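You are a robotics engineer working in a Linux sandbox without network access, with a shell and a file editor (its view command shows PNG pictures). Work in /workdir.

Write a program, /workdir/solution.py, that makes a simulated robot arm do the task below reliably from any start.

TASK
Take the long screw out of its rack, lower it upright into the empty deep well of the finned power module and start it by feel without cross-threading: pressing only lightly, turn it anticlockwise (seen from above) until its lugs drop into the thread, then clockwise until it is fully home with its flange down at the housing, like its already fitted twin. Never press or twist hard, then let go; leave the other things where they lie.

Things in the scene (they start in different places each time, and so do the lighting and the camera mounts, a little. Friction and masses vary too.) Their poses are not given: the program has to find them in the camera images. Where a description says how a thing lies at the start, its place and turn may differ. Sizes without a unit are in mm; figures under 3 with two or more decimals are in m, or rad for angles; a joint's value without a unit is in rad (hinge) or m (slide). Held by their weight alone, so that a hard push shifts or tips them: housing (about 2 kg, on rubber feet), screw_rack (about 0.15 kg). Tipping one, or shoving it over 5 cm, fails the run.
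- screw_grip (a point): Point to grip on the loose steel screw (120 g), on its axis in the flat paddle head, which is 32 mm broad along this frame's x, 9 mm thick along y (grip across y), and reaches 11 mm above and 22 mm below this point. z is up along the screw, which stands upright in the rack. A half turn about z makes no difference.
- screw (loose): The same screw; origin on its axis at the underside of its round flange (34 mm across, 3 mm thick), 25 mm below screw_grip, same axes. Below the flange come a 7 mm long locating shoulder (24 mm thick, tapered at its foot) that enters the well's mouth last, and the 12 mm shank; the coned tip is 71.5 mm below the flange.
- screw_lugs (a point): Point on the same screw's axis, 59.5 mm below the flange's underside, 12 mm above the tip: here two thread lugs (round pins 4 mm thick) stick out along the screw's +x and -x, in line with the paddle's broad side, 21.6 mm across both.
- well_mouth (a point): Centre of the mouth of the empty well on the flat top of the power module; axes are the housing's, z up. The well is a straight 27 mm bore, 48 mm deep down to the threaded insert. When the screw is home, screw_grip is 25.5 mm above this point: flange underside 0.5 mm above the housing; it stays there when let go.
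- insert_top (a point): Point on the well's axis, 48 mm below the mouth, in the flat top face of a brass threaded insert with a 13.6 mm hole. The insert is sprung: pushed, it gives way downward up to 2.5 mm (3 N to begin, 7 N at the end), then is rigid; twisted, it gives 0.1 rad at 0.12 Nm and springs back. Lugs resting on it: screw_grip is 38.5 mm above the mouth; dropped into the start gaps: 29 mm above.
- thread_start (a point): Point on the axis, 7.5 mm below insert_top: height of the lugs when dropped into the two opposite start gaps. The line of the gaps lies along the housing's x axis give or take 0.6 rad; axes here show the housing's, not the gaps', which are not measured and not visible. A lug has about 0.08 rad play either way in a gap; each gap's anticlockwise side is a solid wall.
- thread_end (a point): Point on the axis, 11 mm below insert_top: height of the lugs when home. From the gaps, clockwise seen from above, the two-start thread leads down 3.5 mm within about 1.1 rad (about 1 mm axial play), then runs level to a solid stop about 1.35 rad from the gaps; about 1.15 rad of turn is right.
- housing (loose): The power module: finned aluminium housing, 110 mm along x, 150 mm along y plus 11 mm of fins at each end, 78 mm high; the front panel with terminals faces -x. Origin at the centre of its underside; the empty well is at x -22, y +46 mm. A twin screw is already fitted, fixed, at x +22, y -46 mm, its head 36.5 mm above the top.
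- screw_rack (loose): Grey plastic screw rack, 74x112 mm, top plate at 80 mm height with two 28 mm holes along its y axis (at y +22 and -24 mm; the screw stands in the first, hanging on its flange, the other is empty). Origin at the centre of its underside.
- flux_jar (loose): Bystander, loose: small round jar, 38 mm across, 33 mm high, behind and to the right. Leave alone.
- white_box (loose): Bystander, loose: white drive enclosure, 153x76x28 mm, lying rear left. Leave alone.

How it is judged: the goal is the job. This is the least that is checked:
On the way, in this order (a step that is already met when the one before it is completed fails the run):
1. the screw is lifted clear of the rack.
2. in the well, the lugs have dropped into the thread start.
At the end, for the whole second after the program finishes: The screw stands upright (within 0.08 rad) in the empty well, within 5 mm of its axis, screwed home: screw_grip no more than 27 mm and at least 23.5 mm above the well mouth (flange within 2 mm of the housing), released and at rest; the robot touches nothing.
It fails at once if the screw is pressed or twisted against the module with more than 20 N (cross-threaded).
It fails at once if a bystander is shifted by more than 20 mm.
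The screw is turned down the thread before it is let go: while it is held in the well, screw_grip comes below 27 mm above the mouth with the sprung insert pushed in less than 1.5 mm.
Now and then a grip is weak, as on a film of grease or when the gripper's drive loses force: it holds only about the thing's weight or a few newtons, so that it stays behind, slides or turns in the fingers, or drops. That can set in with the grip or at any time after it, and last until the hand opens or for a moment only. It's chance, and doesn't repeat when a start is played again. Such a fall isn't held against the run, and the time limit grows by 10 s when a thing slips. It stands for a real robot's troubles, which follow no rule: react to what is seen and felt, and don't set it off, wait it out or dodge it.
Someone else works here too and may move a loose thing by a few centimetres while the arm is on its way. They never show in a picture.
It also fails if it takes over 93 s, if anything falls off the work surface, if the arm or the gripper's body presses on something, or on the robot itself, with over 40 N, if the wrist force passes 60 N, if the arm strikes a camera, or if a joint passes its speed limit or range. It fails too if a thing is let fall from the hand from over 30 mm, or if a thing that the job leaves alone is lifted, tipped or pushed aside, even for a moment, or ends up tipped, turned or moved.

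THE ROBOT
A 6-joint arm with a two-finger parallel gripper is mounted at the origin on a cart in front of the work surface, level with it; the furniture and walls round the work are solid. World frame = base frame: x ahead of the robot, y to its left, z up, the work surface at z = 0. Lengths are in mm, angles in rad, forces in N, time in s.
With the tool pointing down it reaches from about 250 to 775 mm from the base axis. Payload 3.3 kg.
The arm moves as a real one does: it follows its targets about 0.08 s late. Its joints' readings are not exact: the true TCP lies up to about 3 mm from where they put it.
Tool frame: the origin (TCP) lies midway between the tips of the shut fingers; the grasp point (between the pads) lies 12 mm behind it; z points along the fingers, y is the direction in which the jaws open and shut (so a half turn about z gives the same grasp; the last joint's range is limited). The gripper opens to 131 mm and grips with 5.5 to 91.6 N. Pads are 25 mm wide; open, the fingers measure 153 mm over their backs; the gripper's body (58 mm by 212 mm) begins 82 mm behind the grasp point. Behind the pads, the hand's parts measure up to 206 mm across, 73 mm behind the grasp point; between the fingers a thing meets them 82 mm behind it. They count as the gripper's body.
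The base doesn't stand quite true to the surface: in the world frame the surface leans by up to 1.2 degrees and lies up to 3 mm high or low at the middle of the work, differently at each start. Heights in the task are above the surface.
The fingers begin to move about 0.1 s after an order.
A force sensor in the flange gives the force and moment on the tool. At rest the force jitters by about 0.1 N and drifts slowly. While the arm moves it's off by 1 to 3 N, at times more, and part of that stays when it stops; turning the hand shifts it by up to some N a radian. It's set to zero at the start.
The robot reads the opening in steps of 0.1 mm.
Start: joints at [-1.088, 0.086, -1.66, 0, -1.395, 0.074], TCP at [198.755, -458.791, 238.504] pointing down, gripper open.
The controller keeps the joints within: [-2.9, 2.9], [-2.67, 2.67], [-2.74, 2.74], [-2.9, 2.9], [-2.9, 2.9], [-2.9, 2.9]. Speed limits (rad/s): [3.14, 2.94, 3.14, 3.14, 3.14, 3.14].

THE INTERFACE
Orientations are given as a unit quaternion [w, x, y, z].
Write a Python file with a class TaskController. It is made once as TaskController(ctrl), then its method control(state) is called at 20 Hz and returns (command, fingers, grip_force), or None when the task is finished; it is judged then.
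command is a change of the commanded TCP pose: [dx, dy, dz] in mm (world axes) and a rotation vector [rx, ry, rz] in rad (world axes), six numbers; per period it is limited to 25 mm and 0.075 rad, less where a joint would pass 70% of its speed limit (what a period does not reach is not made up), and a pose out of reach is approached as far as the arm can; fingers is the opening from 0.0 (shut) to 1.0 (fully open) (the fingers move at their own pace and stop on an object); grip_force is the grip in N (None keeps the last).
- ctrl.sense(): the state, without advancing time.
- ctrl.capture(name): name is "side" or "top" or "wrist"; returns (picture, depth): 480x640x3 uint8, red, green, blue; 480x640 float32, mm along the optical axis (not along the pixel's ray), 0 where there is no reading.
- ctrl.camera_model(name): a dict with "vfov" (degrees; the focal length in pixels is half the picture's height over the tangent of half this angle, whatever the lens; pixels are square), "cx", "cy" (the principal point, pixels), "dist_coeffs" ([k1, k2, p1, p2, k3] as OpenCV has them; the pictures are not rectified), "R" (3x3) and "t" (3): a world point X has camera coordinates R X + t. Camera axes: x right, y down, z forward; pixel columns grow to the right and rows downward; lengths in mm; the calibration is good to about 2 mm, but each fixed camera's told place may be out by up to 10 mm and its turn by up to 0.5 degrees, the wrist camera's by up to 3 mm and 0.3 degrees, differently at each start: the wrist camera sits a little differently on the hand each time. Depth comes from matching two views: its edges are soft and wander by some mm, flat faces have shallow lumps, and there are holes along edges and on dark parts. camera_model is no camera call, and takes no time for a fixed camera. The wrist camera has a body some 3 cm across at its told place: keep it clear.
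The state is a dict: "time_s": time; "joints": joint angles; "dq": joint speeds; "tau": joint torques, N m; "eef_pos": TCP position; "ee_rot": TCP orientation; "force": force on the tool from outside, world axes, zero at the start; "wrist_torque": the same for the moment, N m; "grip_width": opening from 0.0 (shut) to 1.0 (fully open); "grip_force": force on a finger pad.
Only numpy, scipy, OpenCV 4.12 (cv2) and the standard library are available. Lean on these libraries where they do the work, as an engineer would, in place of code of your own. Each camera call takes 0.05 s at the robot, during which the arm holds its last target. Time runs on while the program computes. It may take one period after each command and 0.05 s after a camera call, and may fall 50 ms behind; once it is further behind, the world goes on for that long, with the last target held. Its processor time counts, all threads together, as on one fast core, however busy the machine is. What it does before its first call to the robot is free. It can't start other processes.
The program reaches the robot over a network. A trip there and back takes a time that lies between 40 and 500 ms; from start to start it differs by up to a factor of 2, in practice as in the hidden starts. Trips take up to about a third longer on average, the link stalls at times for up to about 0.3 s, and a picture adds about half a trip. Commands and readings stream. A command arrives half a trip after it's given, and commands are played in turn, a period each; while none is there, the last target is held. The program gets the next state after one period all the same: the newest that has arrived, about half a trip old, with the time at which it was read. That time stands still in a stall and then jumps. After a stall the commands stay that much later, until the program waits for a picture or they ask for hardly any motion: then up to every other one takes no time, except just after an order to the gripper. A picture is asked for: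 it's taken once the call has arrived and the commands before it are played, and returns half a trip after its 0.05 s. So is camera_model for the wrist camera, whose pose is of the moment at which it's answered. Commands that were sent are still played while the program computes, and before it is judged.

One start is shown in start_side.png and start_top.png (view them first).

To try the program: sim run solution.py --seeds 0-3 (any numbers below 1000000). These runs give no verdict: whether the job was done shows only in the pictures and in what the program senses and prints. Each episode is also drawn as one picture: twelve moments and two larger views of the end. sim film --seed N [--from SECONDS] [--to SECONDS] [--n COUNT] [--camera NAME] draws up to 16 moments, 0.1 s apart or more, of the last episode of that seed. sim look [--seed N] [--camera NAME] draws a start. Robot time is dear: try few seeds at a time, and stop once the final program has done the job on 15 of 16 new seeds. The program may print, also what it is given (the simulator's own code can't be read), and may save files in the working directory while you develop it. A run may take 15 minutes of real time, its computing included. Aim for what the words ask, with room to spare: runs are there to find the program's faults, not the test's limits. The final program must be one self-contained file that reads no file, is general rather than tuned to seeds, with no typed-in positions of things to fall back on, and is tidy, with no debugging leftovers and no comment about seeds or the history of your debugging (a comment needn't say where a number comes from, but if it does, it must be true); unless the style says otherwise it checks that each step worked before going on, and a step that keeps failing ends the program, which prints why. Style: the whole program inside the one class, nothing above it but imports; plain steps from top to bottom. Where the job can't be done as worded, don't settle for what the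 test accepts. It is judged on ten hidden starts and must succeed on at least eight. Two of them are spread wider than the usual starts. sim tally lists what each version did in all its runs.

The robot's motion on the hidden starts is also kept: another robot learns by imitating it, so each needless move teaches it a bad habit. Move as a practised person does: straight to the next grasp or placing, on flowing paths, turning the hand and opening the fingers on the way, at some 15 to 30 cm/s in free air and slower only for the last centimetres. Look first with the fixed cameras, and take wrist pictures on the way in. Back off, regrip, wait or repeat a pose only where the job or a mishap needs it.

View /workdir/start_side.png

View /workdir/start_top.png

```bash
cd /workdir; ls -la; sim --help; sim run --help; sim look --help; sim film --help; nproc; python3 -c "import matplotlib; print(1)"
```

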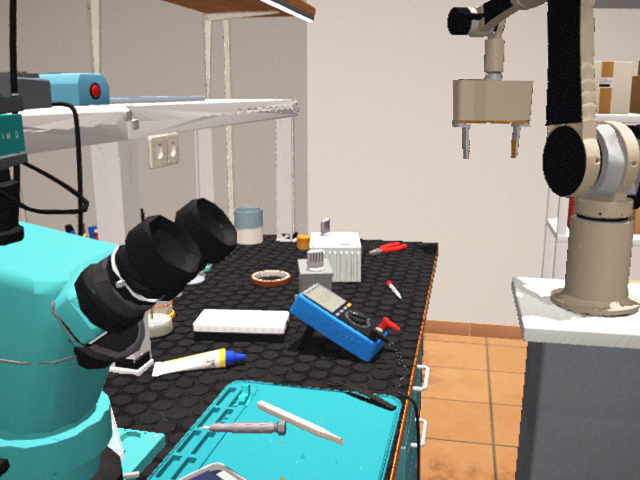

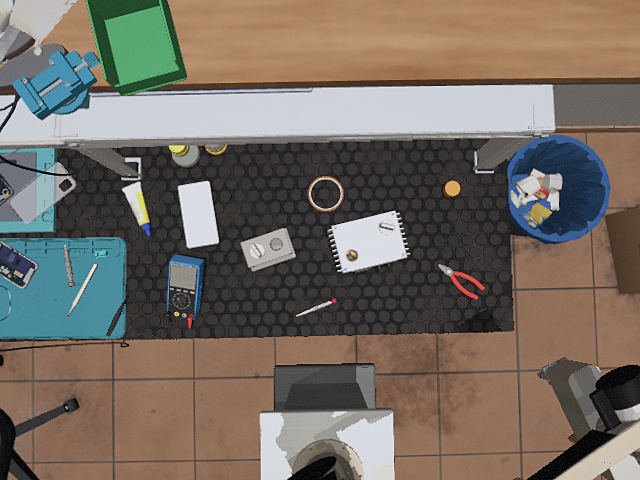

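```text
total 1008
drwxr-xr-x  3 agent agent   4096 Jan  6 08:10 .
drwxr-xr-x 23 root  root    4096 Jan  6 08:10 ..
drwxr-xr-x  2 agent agent   4096 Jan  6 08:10 pics
-rw-r--r--  1 agent agent 506324 Jan  1  1970 start_side.png
-rw-r--r--  1 agent agent 510639 Jan  1  1970 start_top.png
usage: sim [-h] {run,look,film,tally} ...

positional arguments:
  {run,look,film,tally}

options:
  -h, --help            show this help message and exit
usage: sim run [-h] [--seeds SEEDS] [--film] program

positional arguments:
  program

options:
  -h, --help     show this help message and exit
  --seeds SEEDS
  --film
usage: sim look [-h] [--seed SEED] [--camera CAMERA]

options:
  -h, --help       show this help message and exit
  --seed SEED
  --camera CAMERA
usage: sim film [-h] [--seed SEED] [--from START] [--to STOP] [--n N]
                [--camera CAMERA]

options:
  -h, --help       show this help message and exit
  --seed SEED
  --from START
  --to STOP
  --n N
  --camera CAMERA
4
Traceback (most recent call last):
  File "<string>", line 1, in <module>
    import matplotlib; print(1)
    ^^^^^^^^^^^^^^^^^
ModuleNotFoundError: No module named 'matplotlib'
```

```bash
cd /workdir; mkdir -p dev; cat > dev/grab.py <<'E'
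import numpy as np, pickle, time, os
class TaskController:
    def __init__(s, ctrl):
        s.c=ctrl
    def control(s, st):
        d={'st':st}
        print(st)
        for n in ['top','side','wrist']:
            t=s.c.sense()['time_s']
            d[n]=(s.c.capture(n), s.c.camera_model(n))
            print(n,t,s.c.sense()['time_s'],d[n][1])
        k=len([f for f in os.listdir('dev') if f.startswith('g_')])
        pickle.dump(d,open('dev/g_%d.pkl'%k,'wb'))
        return None
E
sim run dev/grab.py --seeds 0-5; ls dev pics
```

```text
seed 0: ran (2.03 s)
  peaks (forces smoothed over 0.04 s; joint_speed as a share of its limit): {'wrist_N': 0.03, 'joint_speed': 0.0}
  printed:
    {'time_s': 0.0, 'joints': array([-1.08800900e+00,  8.64843926e-02, -1.66076889e+00,  1.20031651e-04,
           -1.39520552e+00,  7.39678904e-02]), 'dq': array([ 0.00126184, -0.00080484, -0.00276914, -0.0010286 , -0.00210951,
           -0.00038444]), 'tau': array([-1.40531608e-01, -2.81981323e+01,  1.91763870e+01, -9.99370806e-01,
            3.99581682e-02,  2.82283112e-03]), 'eef_pos': array([ 198.68463647, -458.57793672,  238.08875154]), 'ee_rot': array([-2.61944625e-04,  8.35914703e-01, -5.48859198e-01, -3.49899282e-04]), 'force': array([0., 0., 0.]), 'wrist_torque': array([-6.27189659e-05, -8.82475888e-04,  5.33818842e-04]), 'grip_force': 0.0, 'grip_width': 0.9998932764140877}
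    top 0.0 0.15 {'vfov': 44.752329355859956, 'cx': 323.9324830251144, 'cy': 249.72083079444465, 'dist_coeffs': array([-0.04088589,  0.        ,  0.        ,  0.        ,  0.        ]), 'R': array([[-1.63187836e-04, -9.99951612e-01, -9.83599588e-03],
           [-9.97754802e-01,  8.21555815e-04, -6.69677604e-02],
           [ 6.69726008e-02,  9.80298379e-03, -9.97706656e-01]]), 't': array([   9.33805106,  550.0846071 , 1371.3301333 ])}
    side 0.15 0.3667 {'vfov': 41.87652420496362, 'cx': 334.25110122928635, 'cy': 237.06107116298847, 'dist_coeffs': array([-0.08603165,  0.        ,  0.        ,  0.        ,  0.        ]), 'R': array([[-0.98041434, -0.19651148, -0.0130751 ],
           [-0.03458463,  0.23714315, -0.97085891],
           [ 0.1938856 , -0.9513918 , -0.23929483]]), 't': array([ 513.12316643,  105.61229793, 1235.15047381])}
    wrist 0.3667 0.675 {'vfov': 68.39578921469231, 'cx': 317.69096967192604, 'cy': 234.80666086700637, 'dist_coeffs': array([-0.05236616,  0.        ,  0.        ,  0.        ,  0.        ]), 'R': array([[-9.17283449e-01, -3.98234871e-01,  2.47125657e-04],
           [-3.85558185e-01,  8.88239296e-01,  2.49751555e-01],
           [-9.96792849e-02,  2.28997686e-01, -9.68309919e-01]]), 't': array([  9.23338838, 450.86212723, 551.77636175])}
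seed 1: ran (1.83 s)
  peaks (forces smoothed over 0.04 s; joint_speed as a share of its limit): {'wrist_N': 0.03, 'joint_speed': 0.0}
  printed:
    {'time_s': 0.0, 'joints': array([-1.08800439e+00,  8.65010534e-02, -1.66078701e+00,  9.71914701e-05,
           -1.39519976e+00,  7.40075753e-02]), 'dq': array([-5.56354298e-04,  4.89116696e-04, -2.57823994e-03, -6.63610254e-05,
            3.04991942e-03,  2.18984543e-03]), 'tau': array([ 3.25655999e-01, -2.21923716e+01,  2.30991760e+01, -9.28322297e-01,
            3.43571112e-02,  6.53508200e-03]), 'eef_pos': array([ 198.67689146, -458.57508908,  238.07315939]), 'ee_rot': array([-2.59153639e-04,  8.35906168e-01, -5.48872185e-01, -3.68050641e-04]), 'force': array([0., 0., 0.]), 'wrist_torque': array([0.0102284 , 0.00681854, 0.00385417]), 'grip_force': 0.0, 'grip_width': 0.9998932764140877}
    top 0.0 0.1167 {'vfov': 44.752329355859956, 'cx': 323.9324830251144, 'cy': 249.72083079444465, 'dist_coeffs': array([-0.04088589,  0.        ,  0.        ,  0.        ,  0.        ]), 'R': array([[-0.01909274, -0.99980738,  0.00454697],
           [-0.999465  ,  0.01896502, -0.02664649],
           [ 0.02655512, -0.0050533 , -0.99963458]]), 't': array([   6.14277683,  511.32564557, 1382.56890003])}
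    side 0.1167 0.2667 {'vfov': 41.87652420496362, 'cx': 334.25110122928635, 'cy': 237.06107116298847, 'dist_coeffs': array([-0.08603165,  0.        ,  0.        ,  0.        ,  0.        ]), 'R': array([[-0.9839141 , -0.17833386,  0.01049143],
           [-0.05449343,  0.24368776, -0.96832161],
           [ 0.1701279 , -0.953317  , -0.24948584]]), 't': array([ 507.37634047,  109.86071238, 1255.24606807])}
    wrist 0.2667 0.5 {'vfov': 68.39578921469231, 'cx': 317.69096967192604, 'cy': 234.80666086700637, 'dist_coeffs': array([-0.05236616,  0.        ,  0.        ,  0.        ,  0.        ]), 'R': array([[-9.17286952e-01, -3.98226798e-01,  2.54901488e-04],
           [-3.85548819e-01,  8.88243997e-01,  2.49749294e-01],
           [-9.96832763e-02,  2.28993492e-01, -9.68310500e-01]]), 't': array([  9.22811561, 450.86452803, 551.77705905])}
seed 2: ran (1.99 s)
  peaks (forces smoothed over 0.04 s; joint_speed as a share of its limit): {'wrist_N': 0.03, 'joint_speed': 0.0}
  printed:
    {'time_s': 0.0, 'joints': array([-1.08797160e+00,  8.64994557e-02, -1.66078007e+00,  1.20390444e-04,
           -1.39521788e+00,  7.40194503e-02]), 'dq': array([-0.00095386, -0.00117706,  0.0012135 ,  0.0006264 ,  0.00168714,
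           -0.00229962]), 'tau': array([-2.49014942e-01, -2.20849128e+01,  1.91792108e+01, -1.01579276e+00,
            4.06192364e-02, -5.05201598e-03]), 'eef_pos': array([ 198.69736961, -458.56181773,  238.07603388]), 'ee_rot': array([-2.71454963e-04,  8.35910791e-01, -5.48865140e-01, -3.66698878e-04]), 'force': array([0., 0., 0.]), 'wrist_torque': array([-0.00015702,  0.00148596,  0.00112055]), 'grip_force': 0.0, 'grip_width': 0.9998932764140877}
    top 0.0 0.2167 {'vfov': 44.752329355859956, 'cx': 323.9324830251144, 'cy': 249.72083079444465, 'dist_coeffs': array([-0.04088589,  0.        ,  0.        ,  0.        ,  0.        ]), 'R': array([[-0.02999383, -0.99935362, -0.01981675],
           [-0.99707682,  0.03130755, -0.06969685],
           [ 0.07027221,  0.01766834, -0.99737137]]), 't': array([  14.03220918,  535.13996545, 1392.99541175])}
    side 0.2167 0.375 {'vfov': 41.87652420496362, 'cx': 334.25110122928635, 'cy': 237.06107116298847, 'dist_coeffs': array([-0.08603165,  0.        ,  0.        ,  0.        ,  0.        ]), 'R': array([[-0.97992292, -0.19666395, -0.0327774 ],
           [-0.01844287,  0.25310659, -0.96726259],
           [ 0.19852185, -0.94723827, -0.25165199]]), 't': array([ 543.73813541,   98.23518463, 1234.62547056])}
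    wrist 0.375 0.65 {'vfov': 68.39578921469231, 'cx': 317.69096967192604, 'cy': 234.80666086700637, 'dist_coeffs': array([-0.05236616,  0.        ,  0.        ,  0.        ,  0.        ]), 'R': array([[-9.17282579e-01, -3.98236878e-01,  2.45140599e-04],
           [-3.85560476e-01,  8.88238011e-01,  2.49752586e-01],
           [-9.96784333e-02,  2.28999180e-01, -9.68309654e-01]]), 't': array([  9.23188117, 450.85963256, 551.77909737])}
seed 3: ran (2.06 s)
  peaks (forces smoothed over 0.04 s; joint_speed as a share of its limit): {'wrist_N': 0.02, 'joint_speed': 0.0}
  printed:
    {'time_s': 0.0, 'joints': array([-1.08798211e+00,  8.65035218e-02, -1.66079428e+00,  1.22673367e-04,
           -1.39517411e+00,  7.39996537e-02]), 'dq': array([-0.0013296 ,  0.00147343,  0.00063199,  0.00126487, -0.0010327 ,
           -0.00176074]), 'tau': array([-4.28740613e-01, -2.87598363e+01,  1.90769051e+01, -1.04202914e+00,
           -6.16434821e-03, -9.91452891e-04]), 'eef_pos': array([ 198.69738843, -458.57145409,  238.06727957]), 'ee_rot': array([-2.66252925e-04,  8.35913232e-01, -5.48861431e-01, -3.55004871e-04]), 'force': array([0., 0., 0.]), 'wrist_torque': array([-0.00805225,  0.0012612 ,  0.00613843]), 'grip_force': 0.0, 'grip_width': 0.9998932764140877}
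    top 0.0 0.1583 {'vfov': 44.752329355859956, 'cx': 323.9324830251144, 'cy': 249.72083079444465, 'dist_coeffs': array([-0.04088589,  0.        ,  0.        ,  0.        ,  0.        ]), 'R': array([[-0.01228109, -0.99990095, -0.00687501],
           [-0.99742585,  0.01273587, -0.07056531],
           [ 0.07064588,  0.0059907 , -0.99748347]]), 't': array([-8.85977351e-01,  5.26874417e+02,  1.38415545e+03])}
    side 0.1583 0.3667 {'vfov': 41.87652420496362, 'cx': 334.25110122928635, 'cy': 237.06107116298847, 'dist_coeffs': array([-0.08603165,  0.        ,  0.        ,  0.        ,  0.        ]), 'R': array([[-0.97629493, -0.21634897,  0.00642927],
           [-0.05832511,  0.23436002, -0.97039866],
           [ 0.20843798, -0.94777028, -0.24142308]]), 't': array([ 521.25854664,  113.57263074, 1232.53891003])}
    wrist 0.3667 0.7083 {'vfov': 68.39578921469231, 'cx': 317.69096967192604, 'cy': 234.80666086700637, 'dist_coeffs': array([-0.05236616,  0.        ,  0.        ,  0.        ,  0.        ]), 'R': array([[-9.17281116e-01, -3.98240250e-01,  2.41171456e-04],
           [-3.85564759e-01,  8.88236448e-01,  2.49751535e-01],
           [-9.96753308e-02,  2.28999379e-01, -9.68309926e-01]]), 't': array([  9.23647827, 450.86470694, 551.7738009 ])}
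seed 4: ran (2.11 s)
  peaks (forces smoothed over 0.04 s; joint_speed as a share of its limit): {'wrist_N': 0.02, 'joint_speed': 0.0}
  printed:
    {'time_s': 0.0, 'joints': array([-1.08799961e+00,  8.65038441e-02, -1.66078344e+00,  1.21826641e-04,
           -1.39519488e+00,  7.39984806e-02]), 'dq': array([-0.00023655,  0.00082532, -0.00071005, -0.0011482 , -0.00077649,
            0.00054607]), 'tau': array([ 2.71304015e-01, -2.23362380e+01,  1.91226178e+01, -9.36781843e-01,
            5.34736911e-03, -3.85009019e-03]), 'eef_pos': array([ 198.68791588, -458.57279324,  238.07220408]), 'ee_rot': array([-2.68381298e-04,  8.35908792e-01, -5.48868191e-01, -3.59686463e-04]), 'force': array([0., 0., 0.]), 'wrist_torque': array([ 0.00142841, -0.00267159,  0.01250175]), 'grip_force': 0.0, 'grip_width': 0.9998932764140877}
    top 0.0 0.1833 {'vfov': 44.752329355859956, 'cx': 323.9324830251144, 'cy': 249.72083079444465, 'dist_coeffs': array([-0.04088589,  0.        ,  0.        ,  0.        ,  0.        ]), 'R': array([[-0.03544436, -0.99932484,  0.00967223],
           [-0.99770081,  0.03482403, -0.05814099],
           [ 0.05776491, -0.01171076, -0.99826153]]), 't': array([   7.6415034 ,  550.47180073, 1363.70861305])}
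    side 0.1833 0.3917 {'vfov': 41.87652420496362, 'cx': 334.25110122928635, 'cy': 237.06107116298847, 'dist_coeffs': array([-0.08603165,  0.        ,  0.        ,  0.        ,  0.        ]), 'R': array([[-0.97591887, -0.21435336,  0.04043508],
           [-0.08881022,  0.22113674, -0.97119065],
           [ 0.1992363 , -0.95139433, -0.23484828]]), 't': array([ 525.42136484,  147.79824152, 1241.670152  ])}
    wrist 0.3917 0.725 {'vfov': 68.39578921469231, 'cx': 317.69096967192604, 'cy': 234.80666086700637, 'dist_coeffs': array([-0.05236616,  0.        ,  0.        ,  0.        ,  0.        ]), 'R': array([[-9.17286497e-01, -3.98227847e-01,  2.53889578e-04],
           [-3.85549842e-01,  8.88242940e-01,  2.49751475e-01],
           [-9.96835078e-02,  2.28995769e-01, -9.68309938e-01]]), 't': array([  9.22977925, 450.86447398, 551.77599619])}
seed 5: ran (2.09 s)
  peaks (forces smoothed over 0.04 s; joint_speed as a share of its limit): {'wrist_N': 0.02, 'joint_speed': 0.0}
  printed:
    {'time_s': 0.0, 'joints': array([-1.08798537e+00,  8.64811525e-02, -1.66078856e+00,  9.52046597e-05,
           -1.39519783e+00,  7.39797318e-02]), 'dq': array([ 0.00079064,  0.0029509 , -0.00078938, -0.00237981,  0.00064122,
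           -0.00019083]), 'tau': array([-2.27199610e-01, -2.19608060e+01,  1.92012843e+01, -1.00399486e+00,
            4.91284792e-02,  3.25903020e-03]), 'eef_pos': array([ 198.6854002 , -458.57236804,  238.08245608]), 'ee_rot': array([-2.53374989e-04,  8.35919129e-01, -5.48852454e-01, -3.59656797e-04]), 'force': array([0., 0., 0.]), 'wrist_torque': array([-0.01203157, -0.00423164, -0.00102646]), 'grip_force': 0.0, 'grip_width': 0.9998932764140877}
    top 0.0 0.1167 {'vfov': 44.752329355859956, 'cx': 323.9324830251144, 'cy': 249.72083079444465, 'dist_coeffs': array([-0.04088589,  0.        ,  0.        ,  0.        ,  0.        ]), 'R': array([[-0.02256066, -0.99963669, -0.01474783],
           [-0.99685091,  0.02361462, -0.07570078],
           [ 0.07602154,  0.01299352, -0.99702151]]), 't': array([   5.24189641,  537.28699975, 1383.11593093])}
    side 0.1167 0.4917 {'vfov': 41.87652420496362, 'cx': 334.25110122928635, 'cy': 237.06107116298847, 'dist_coeffs': array([-0.08603165,  0.        ,  0.        ,  0.        ,  0.        ]), 'R': array([[-0.98352309, -0.17905902, -0.0249038 ],
           [-0.02300881,  0.26061819, -0.96516773],
           [ 0.17931237, -0.94869174, -0.26044394]]), 't': array([ 521.78930874,   88.89456599, 1235.39805593])}
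    wrist 0.4917 0.75 {'vfov': 68.39578921469231, 'cx': 317.69096967192604, 'cy': 234.80666086700637, 'dist_coeffs': array([-0.05236616,  0.        ,  0.        ,  0.        ,  0.        ]), 'R': array([[-9.17282774e-01, -3.98236427e-01,  2.45910470e-04],
           [-3.85559859e-01,  8.88238267e-01,  2.49752631e-01],
           [-9.96790225e-02,  2.28998973e-01, -9.68309642e-01]]), 't': array([  9.23132173, 450.85864091, 551.77943804])}
6 run
dev:
g_0.pkl
g_1.pkl
g_2.pkl
g_3.pkl
g_4.pkl
g_5.pkl
grab.py

pics:
```

```bash
cd /workdir; cat > dev/u.py <<'E'
import numpy as np, cv2, pickle
from scipy.spatial.transform import Rotation as Ro
def K(m):
    f=240/np.tan(np.radians(m['vfov'])/2); return np.array([[f,0,m['cx']],[0,f,m['cy']],[0,0,1]])
def cloud(d,m):
    v,u=np.mgrid[:480,:640]
    r=cv2.undistortPoints(np.dstack([u,v]).astype(np.float32).reshape(-1,1,2),K(m),m['dist_coeffs']).reshape(480,640,2)
    P=np.dstack([r*d[...,None],d]); return (P-m['t'])@m['R']
def hm(z,lo,hi,valid):
    im=cv2.applyColorMap(np.clip((z-lo)/(hi-lo)*255,0,255).astype(np.uint8),cv2.COLORMAP_TURBO); im[~valid]=0; return im
E
cat > dev/v.py <<'E'
from u import *
rows=[]
for k in range(6):
    d=pickle.load(open(f'g_{k}.pkl','rb'))
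    (im,dp),m=d['top']; P=cloud(dp,m)
    a=np.hstack([im[140:340,150:500,::-1],hm(P[...,2],-10,130,dp>0)[140:340,150:500]])
    rows.append(cv2.resize(a,None,fx=1.4,fy=1.4))
cv2.imwrite('a.png',np.vstack([np.hstack(rows[i:i+2]) for i in (0,2,4)]))
(im,dp),m=d['wrist']; st=d['st']
q=st['ee_rot']; R=Ro.from_quat([*q[1:],q[0]]).as_matrix()
print(R, R.T@(-m['R'].T@m['t']-st['eef_pos']), R.T@m['R'].T)
cv2.imwrite('b.png',np.hstack([im[...,::-1],hm(dp,0,1200,dp>0)]))
(im,dp),m=d['top']; P=cloud(dp,m)
cv2.imwrite('c.png',np.hstack([im[...,::-1],hm(P[...,2],-10,600,dp>0)]))
print(P[60:160:6,320])
E
cd dev; python3 v.py
```

View /workdir/dev/a.png

View /workdir/dev/b.png

```text
[[ 3.97487160e-01 -9.17607685e-01 -3.06718239e-04]
 [-9.17607299e-01 -3.97487275e-01  8.43525489e-04]
 [-8.95942068e-04 -5.38436561e-05 -9.99999597e-01]] [  74.44534137   -9.76967076 -183.67781256] [[ 8.06947028e-04 -9.68533079e-01 -2.48883553e-01]
 [ 9.99999627e-01  7.04785353e-04  4.99586240e-04]
 [-3.08456316e-04 -2.48883864e-01  9.68533287e-01]]
[[765.940234    -8.10919066 640.55225701]
 [757.62896012  -7.81804825 640.91856645]
 [750.24682604  -7.56655702 638.8439848 ]
 [743.02786662  -7.32229906 636.23697239]
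 [733.96764161  -6.9983585  638.79213865]
 [725.67963385  -6.70749742 639.27394878]
 [727.92325725  -6.87969407 607.66983897]
 [793.1294364   -9.84742698 375.16021117]
 [784.22093319  -9.5554906  368.64649454]
 [772.22097386  -9.12563235 372.19847756]
 [760.73340436  -8.71795602 374.28644034]
 [749.78333861  -8.33412252 374.64613484]
 [739.68552547  -7.98929746 371.87123403]
 [728.20273901  -7.58024627 374.41752919]
 [721.58367395  -7.39971884 357.17667656]
 [719.16761853  -7.42418958 320.28870078]
 [779.64351258 -10.49935268  -4.61270167]]
```

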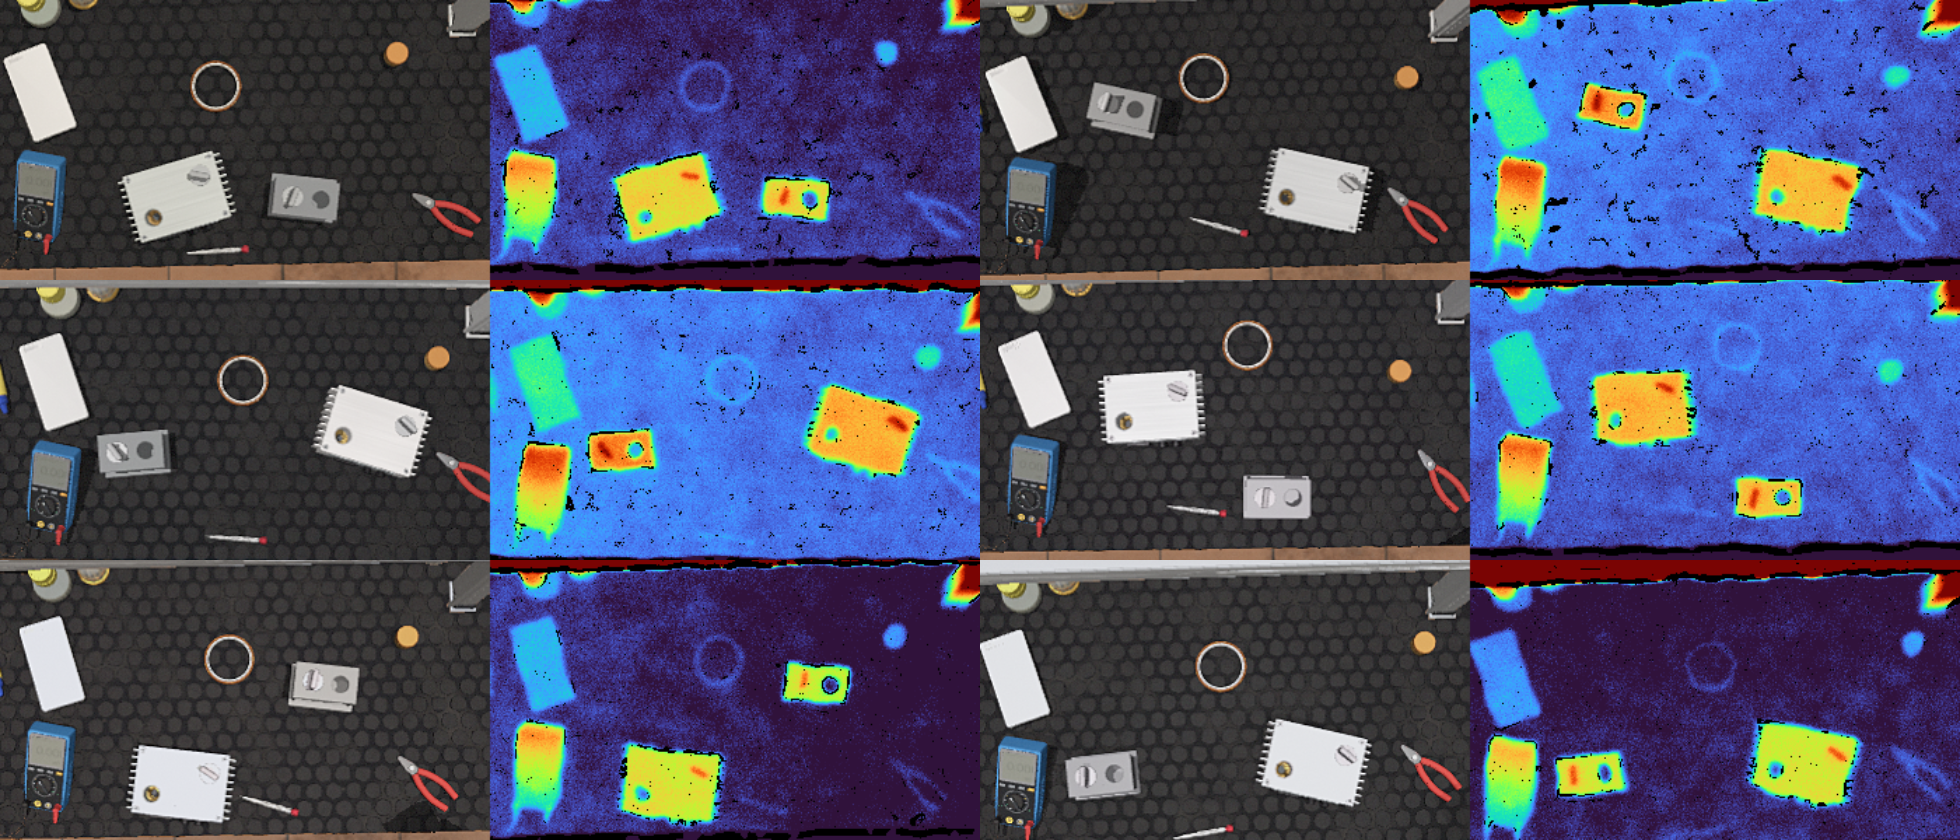

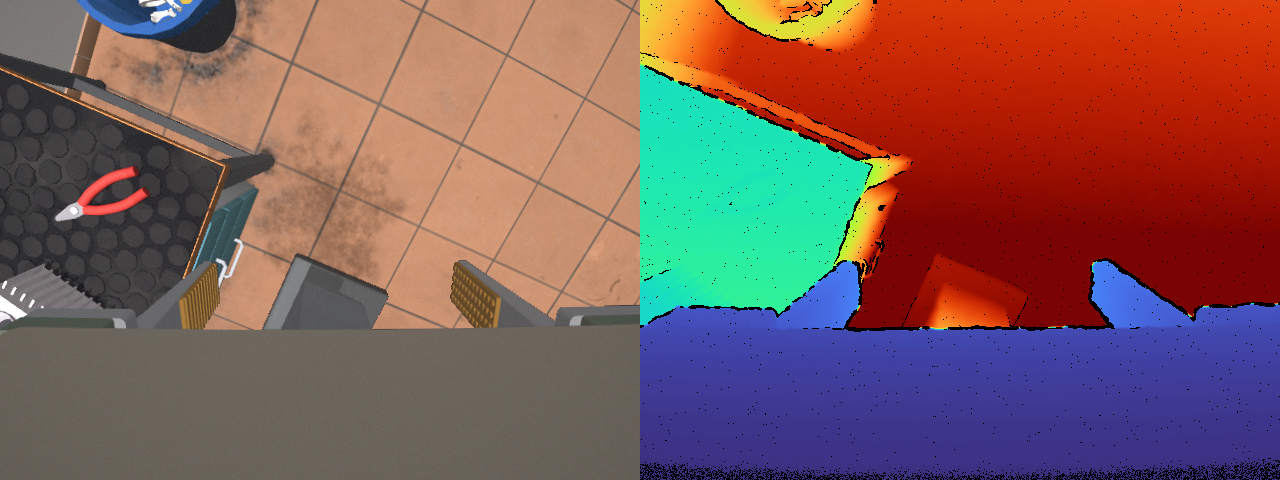

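```bash
cd /workdir/dev; cat > v2.py <<'E'
from u import *
import time
ims=[]
for k in range(6):
    d=pickle.load(open(f'g_{k}.pkl','rb'))
    (im,dp),m=d['top']; P=cloud(dp,m)
    ok=(dp>0)&(P[...,0]>330)&(P[...,0]<760)&(abs(P[...,1])<420)
    Q=P[ok][::7]; A=np.c_[Q[:,:2],np.ones(len(Q))]; w=abs(Q[:,2]-np.median(Q[:,2]))<15
    for t in (10,6,4): c=np.linalg.lstsq(A[w],Q[w,2],rcond=None)[0]; w=abs(A@c-Q[:,2])<t
    h=P[...,2]-P[...,0]*c[0]-P[...,1]*c[1]-c[2]
    print(k,c, 'shelf x',np.percentile(P[(dp>0)&(h>330)&(h<400)&(P[...,0]>500)&(abs(P[...,1])<300)][:,0],[.1,1,5]))
    n,l,s,_=cv2.connectedComponentsWithStats((ok&(h>60)&(h<135)).astype(np.uint8))
    for i in range(1,n):
        if s[i,4]>200:
            q=P[l==i]; r=cv2.minAreaRect(q[:,:2].astype(np.float32)); print('   ',np.round(r[0]),np.round(r[1]),round(r[2]),np.percentile(h[l==i],[25,50,75,99.5]).round(1))
(im,dp),m=d['side']; P=cloud(dp,m)
img=np.zeros((800,900,3),np.uint8)
q=P[(dp>0)&(abs(P[...,1])<600)]; cc=im[(dp>0)&(abs(P[...,1])<600)]
ok=(q[:,0]>0)&(q[:,0]<899)&(q[:,2]>-50)&(q[:,2]<749)
img[(749-q[ok,2]).astype(int),q[ok,0].astype(int)]=cc[ok][:,::-1]
cv2.imwrite('a.png',cv2.dilate(img,np.ones((2,2))))
E
python3 v2.py
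```

View /workdir/dev/a.png

```text
0 [-1.87080251e-02  6.26678653e-03  6.39129885e+00] shelf x [713.48859004 715.1575886  717.61094139]
    [ 737. -387.] [46. 42.] 84 [ 78.6  98.7 116.6 134.3]
    [463. 331.] [ 78. 105.] 84 [68.2 77.3 86.6 97.9]
    [443. 107.] [110. 149.] 15 [ 74.6  77.4  80.1 107.3]
    [ 437. -103.] [102.  59.] 82 [ 73.9  78.4  82.5 112.9]
1 [3.87482409e-03 1.62898469e-02 6.54626440e+00] shelf x [719.74348062 721.18231274 723.10124293]
    [ 745. -393.] [30. 53.] 1 [ 77.9  96.9 115.2 134.1]
    [616. 165.] [100.  57.] 78 [ 73.6  78.   82.2 112.6]
    [ 467. -156.] [159. 111.] 75 [ 74.2  77.   79.6 107.2]
    [480. 324.] [ 75. 102.] 79 [68.3 77.6 86.7 97.1]
2 [-2.65909538e-03  1.25146845e-02  1.27244147e+01] shelf x [718.2819195  720.3656166  722.79097332]
    [ 733. -391.] [45. 35.] 55 [ 78.4  96.4 116.5 134.2]
    [ 551. -204.] [157. 115.] 73 [ 74.6  77.3  79.7 109.3]
    [519. 194.] [ 57. 101.] 4 [ 73.9  79.3  82.9 112.4]
    [477. 320.] [ 73. 105.] 80 [68.4 78.6 86.9 97.8]
3 [-2.41465640e-02 -6.35446863e-03  5.03264386e+01] shelf x [706.05255567 708.23605745 710.70889237]
    [ 734. -393.] [53. 27.] 40 [ 79.4  97.6 117.4 133.9]
4 [-3.56662742e-03  1.68359588e-02 -6.06655035e+00] shelf x [714.92100966 716.30269625 718.69304486]
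    [ 731. -391.] [48. 33.] 42 [ 80.4  99.5 117.8 134.6]
    [ 584. -147.] [103.  60.] 84 [ 73.   76.7  80.7 108.8]
    [471. 322.] [ 76. 105.] 81 [68.6 77.  86.9 98. ]
    [420. 101.] [154. 112.] 83 [ 74.4  77.2  80.  104.5]
5 [-0.01640249 -0.001919    0.15618236] shelf x [712.5353015  713.96702304 716.06111582]
    [ 732. -381.] [48. 33.] 29 [ 78.8  98.4 114.8 134.5]
    [ 460. -155.] [156. 116.] 77 [ 74.6  77.3  79.8 108.8]
    [465. 326.] [ 79. 108.] 80 [67.7 78.5 86.6 96.7]
    [457. 196.] [ 62. 102.] 6 [ 74.8  78.4  82.5 113.4]
```

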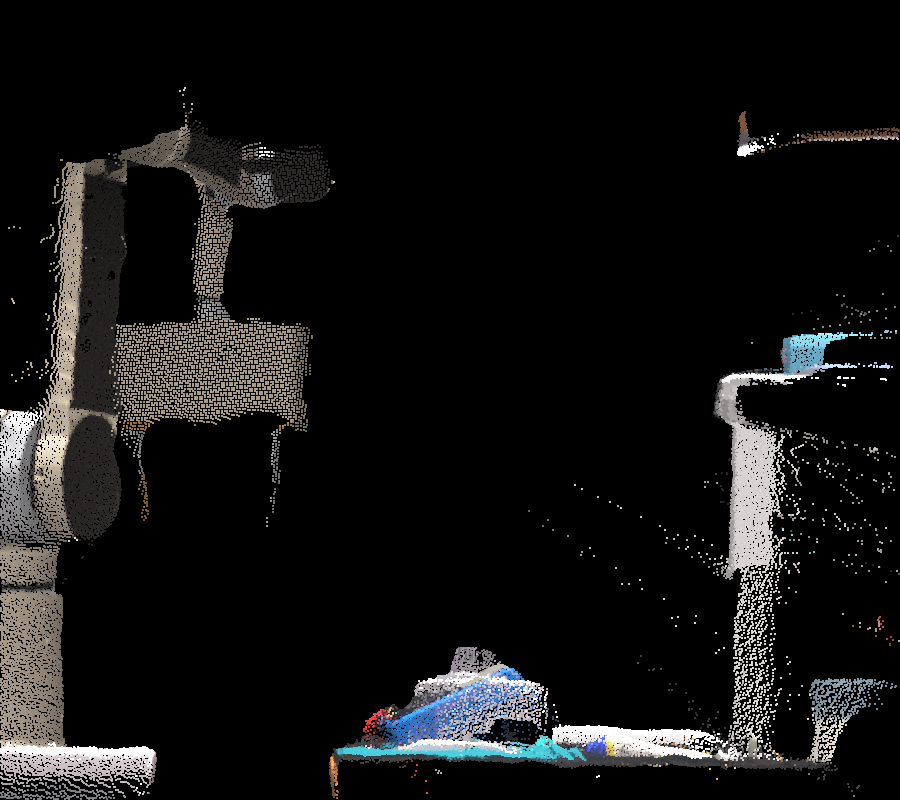

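```bash
cd /workdir; cat > dev/grab.py <<'E'
import numpy as np, pickle, time, os
class TaskController:
    def __init__(s, ctrl):
        s.c=ctrl
    def control(s, st):
        d={'top':(s.c.capture('top'), s.c.camera_model('top'))}
        k=len([f for f in os.listdir('dev') if f.startswith('g_')])
        pickle.dump(d,open('dev/g_%d.pkl'%k,'wb'))
        return None
E
sim run dev/grab.py --seeds 6-29 | grep -c ran
cd dev; cat > v.py <<'E'
from u import *
rows=[]
for k in range(30):
    d=pickle.load(open(f'g_{k}.pkl','rb'))
    (im,dp),m=d['top']; rows.append(im[130:340,150:500,::-1])
cv2.imwrite('a.png',np.vstack([np.hstack(rows[i:i+5]) for i in range(0,30,5)]))
E
python3 v.py
```

View /workdir/dev/a.png

```text
24
```

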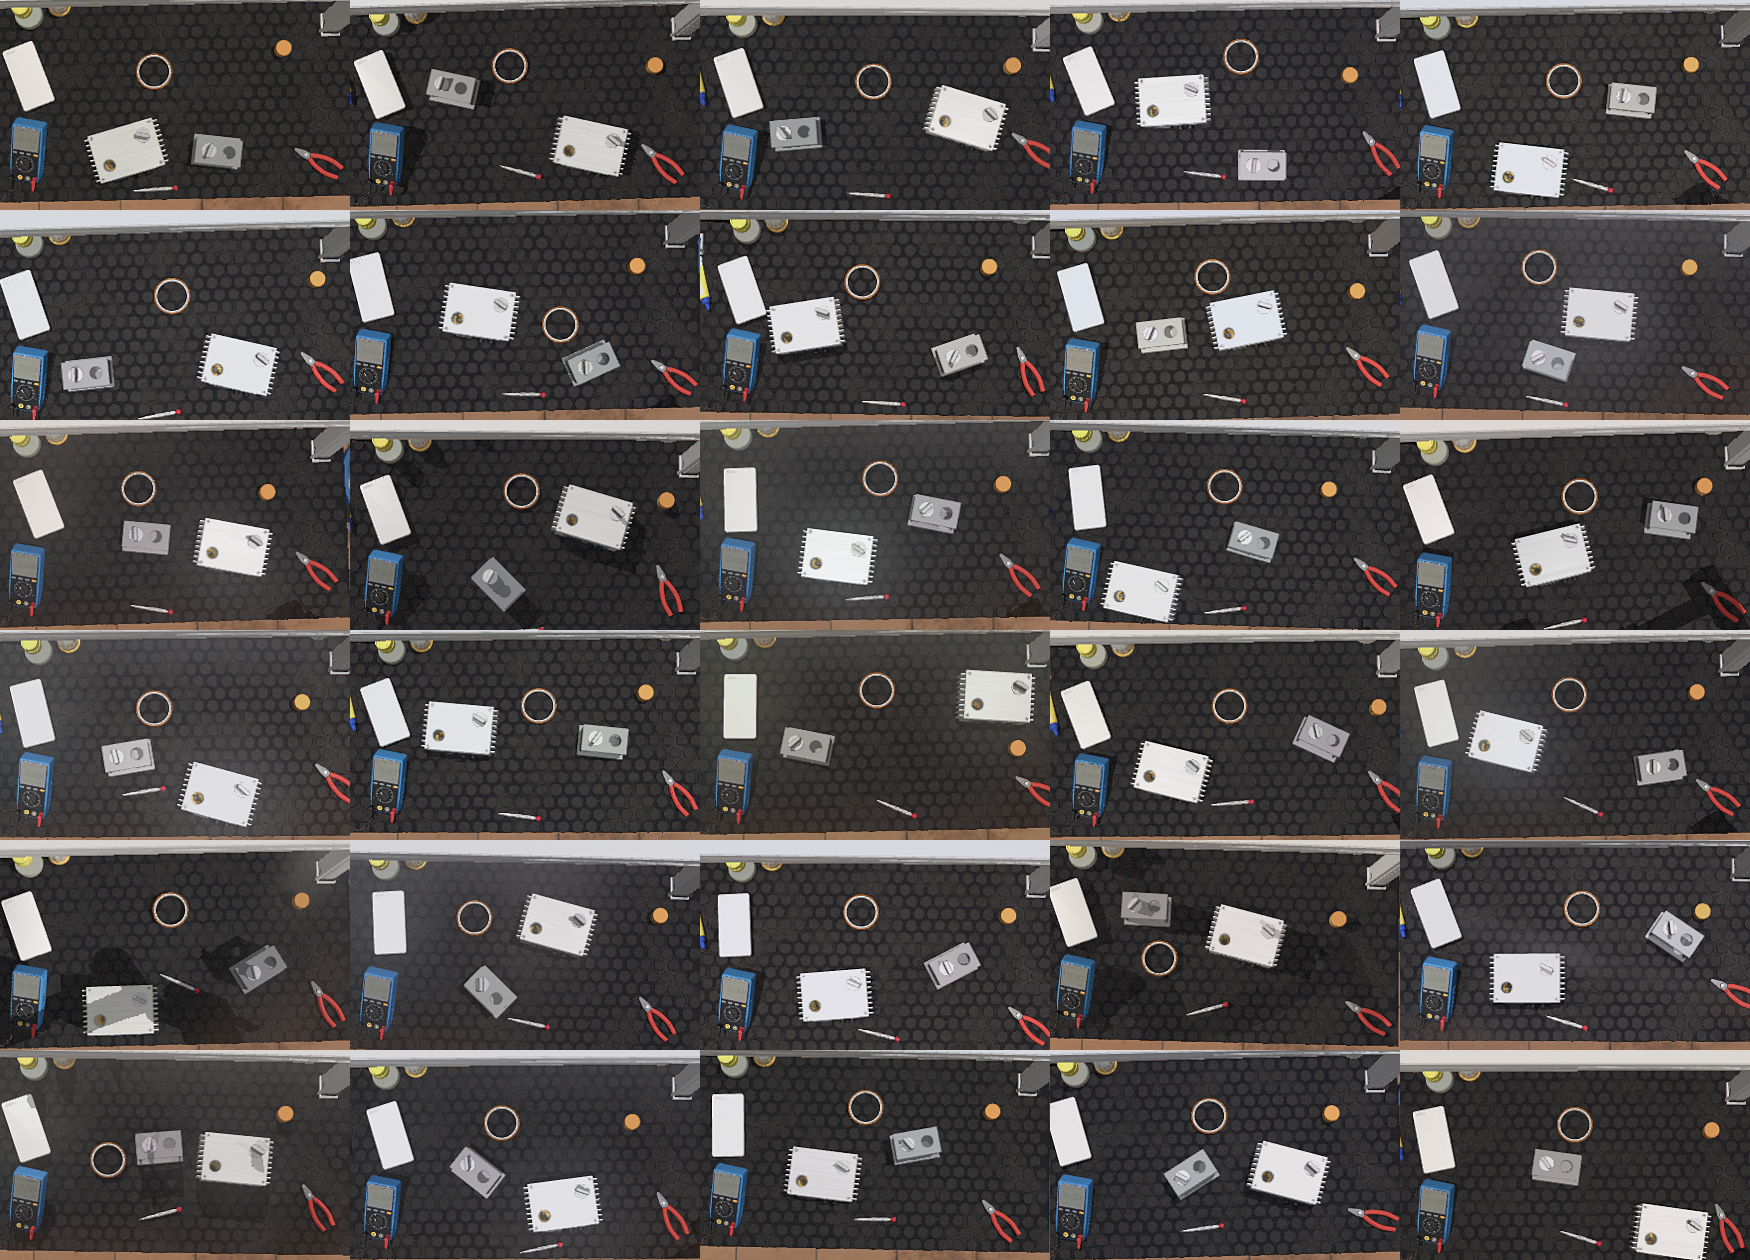

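```bash
cd /workdir; cat > dev/ex.py <<'E'
import numpy as np, cv2, pickle, os
from scipy.spatial.transform import Rotation as Ro
def K(m):
    f=240/np.tan(np.radians(m['vfov'])/2); return np.array([[f,0,m['cx']],[0,f,m['cy']],[0,0,1]])
def cloud(d,m):
    v,u=np.mgrid[:480,:640]
    r=cv2.undistortPoints(np.dstack([u,v]).astype(np.float32).reshape(-1,1,2),K(m),m['dist_coeffs']).reshape(480,640,2)
    P=np.dstack([r*d[...,None],d]); return (P-m['t'])@m['R']
def RR(y): return Ro.from_euler('z',y)*Ro.from_euler('x',np.pi)
class TaskController:
    def __init__(s, ctrl):
        s.c=ctrl; s.g=s.job(); s.log=[]; s.pics=[]; s.f=1.; s.F=30
    def control(s, st):
        s.st=st; r=next(s.g,None); s.log.append((st,s.p.copy()))
        if r is None:
            k=len([f for f in os.listdir('dev') if f.startswith('e_')])
            pickle.dump((s.log,s.pics),open('dev/e_%d.pkl'%k,'wb'))
        return r
    def go(s,p,v=200):
        p=np.array(p,float); a=s.p.copy(); n=int(max(np.linalg.norm(p[:3]-a[:3])/v,abs(p[3]-a[3])/.8,.25)*20*1.5)
        for i in range(1,n+1):
            u=i/n; q=a+(p-a)*(3*u*u-2*u**3); d=q-s.p; s.p=q
            yield [*d[:3],0,0,d[3]],s.f,s.F
    def wait(s,n):
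        for i in range(n): yield [0]*6,s.f,s.F
    def pic(s):
        yield from s.wait(4)
        c=s.c.capture('wrist'); m=s.c.camera_model('wrist'); s.pics.append((c,m,s.c.sense())); return c,m
    def job(s):
        s.p=np.array([*s.st['eef_pos'],-1.162])
        (im,dp),m=s.c.capture('top'),s.c.camera_model('top'); P=cloud(dp,m)
        ok=(dp>0)&(P[...,0]>330)&(P[...,0]<700)&(abs(P[...,1])<420)
        Q=P[ok][::7]; A=np.c_[Q[:,:2],np.ones(len(Q))]; w=abs(Q[:,2]-np.median(Q[:,2]))<15
        for t in (10,6,4): c=np.linalg.lstsq(A[w],Q[w,2],rcond=None)[0]; w=abs(A@c-Q[:,2])<t
        h=P[...,2]-P[...,0]*c[0]-P[...,1]*c[1]-c[2]; print(c)
        n,l,S,_=cv2.connectedComponentsWithStats((ok&(h>60)&(h<135)).astype(np.uint8))
        for i in range(1,n):
            if S[i,4]>200:
                q=P[l==i]; r=cv2.minAreaRect(q[:,:2].astype(np.float32)); hd=P[(l==i)&(h>95)][:,:2]
                if min(r[1])>100: well=2*np.array(r[0])-hd.mean(0)
                elif min(r[1])<68: sc=hd.mean(0); e=np.linalg.eigh(np.cov(hd.T))[1][:,1]; y=np.arctan(e[1]/e[0])
        s.f=.35
        yield from s.go([*sc,190,y]); yield from s.pic()
        yield from s.go([*sc,150,y]); (im,dp),m=yield from s.pic()
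        P=cloud(dp,m); hd=P[(dp>0)&(np.linalg.norm(P[...,:2]-sc,axis=-1)<35)&(P[...,2]<130)]
        z=np.percentile(hd[:,2],98); hd=hd[hd[:,2]>z-5]; sc=hd[:,:2].mean(0); e=np.linalg.eigh(np.cov(hd[:,:2].T))[1][:,1]; y=np.arctan(e[1]/e[0])
        print(sc,z,y)
        yield from s.go([*sc,z-24,y],100); yield from s.pic()
        s.f=0; yield from s.wait(25); yield from s.pic()
        yield from s.go([*sc,220,y]); yield from s.pic()
        yield from s.go([well[0]-20,well[1]+17,205,-.7]); yield from s.pic()
        yield from s.go([*well,185,-.7]); yield from s.pic()
E
sim run dev/ex.py --seeds 0; sim run dev/ex.py --seeds 20; cd dev; cat > v.py <<'E'
from u import *
for k in range(2):
    log,pics=pickle.load(open(f'e_{k}.pkl','rb')); r=[]
    for i in (0,1,3,5,6):
        (im,dp),m,st=pics[i]; P=cloud(dp,m)
        r.append(np.vstack([im[90:340,200:480,::-1],hm(P[...,2],50,130,dp>0)[90:340,200:480]]))
    cv2.imwrite('ab'[k]+'.png',cv2.resize(np.hstack(r),None,fx=1.4,fy=1.4,interpolation=cv2.INTER_CUBIC))
E
python3 v.py
```

View /workdir/dev/a.png

View /workdir/dev/b.png

```text
seed 0: ran (16.96 s, 0.05 s of it while the program computed)
  peaks (forces smoothed over 0.04 s; joint_speed as a share of its limit): {'wrist_N': 2.73, 'joint_speed': 0.17}
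  printed:
    [-1.13230211e-03  1.23800086e-02  1.19779923e+01]
    [507.72613799 210.77683598] 121.293942616427 0.5685290551469183
seed 0 drawn, picture: /workdir/pics/film_31_0.png
1 run
seed 20: ran (14.21 s, 0.05 s of it while the program computed)
  peaks (forces smoothed over 0.04 s; joint_speed as a share of its limit): {'wrist_N': 2.93, 'joint_speed': 0.31}; upsets: ['housing was moved 26 mm at 10.1 s']
  printed:
    [ 0.0086713  -0.02078979  6.58356783]
    [ 493.75871122 -199.19470582] 119.26893486575361 0.252360747808005
seed 20 drawn, picture: /workdir/pics/film_32_20.png
1 run
```

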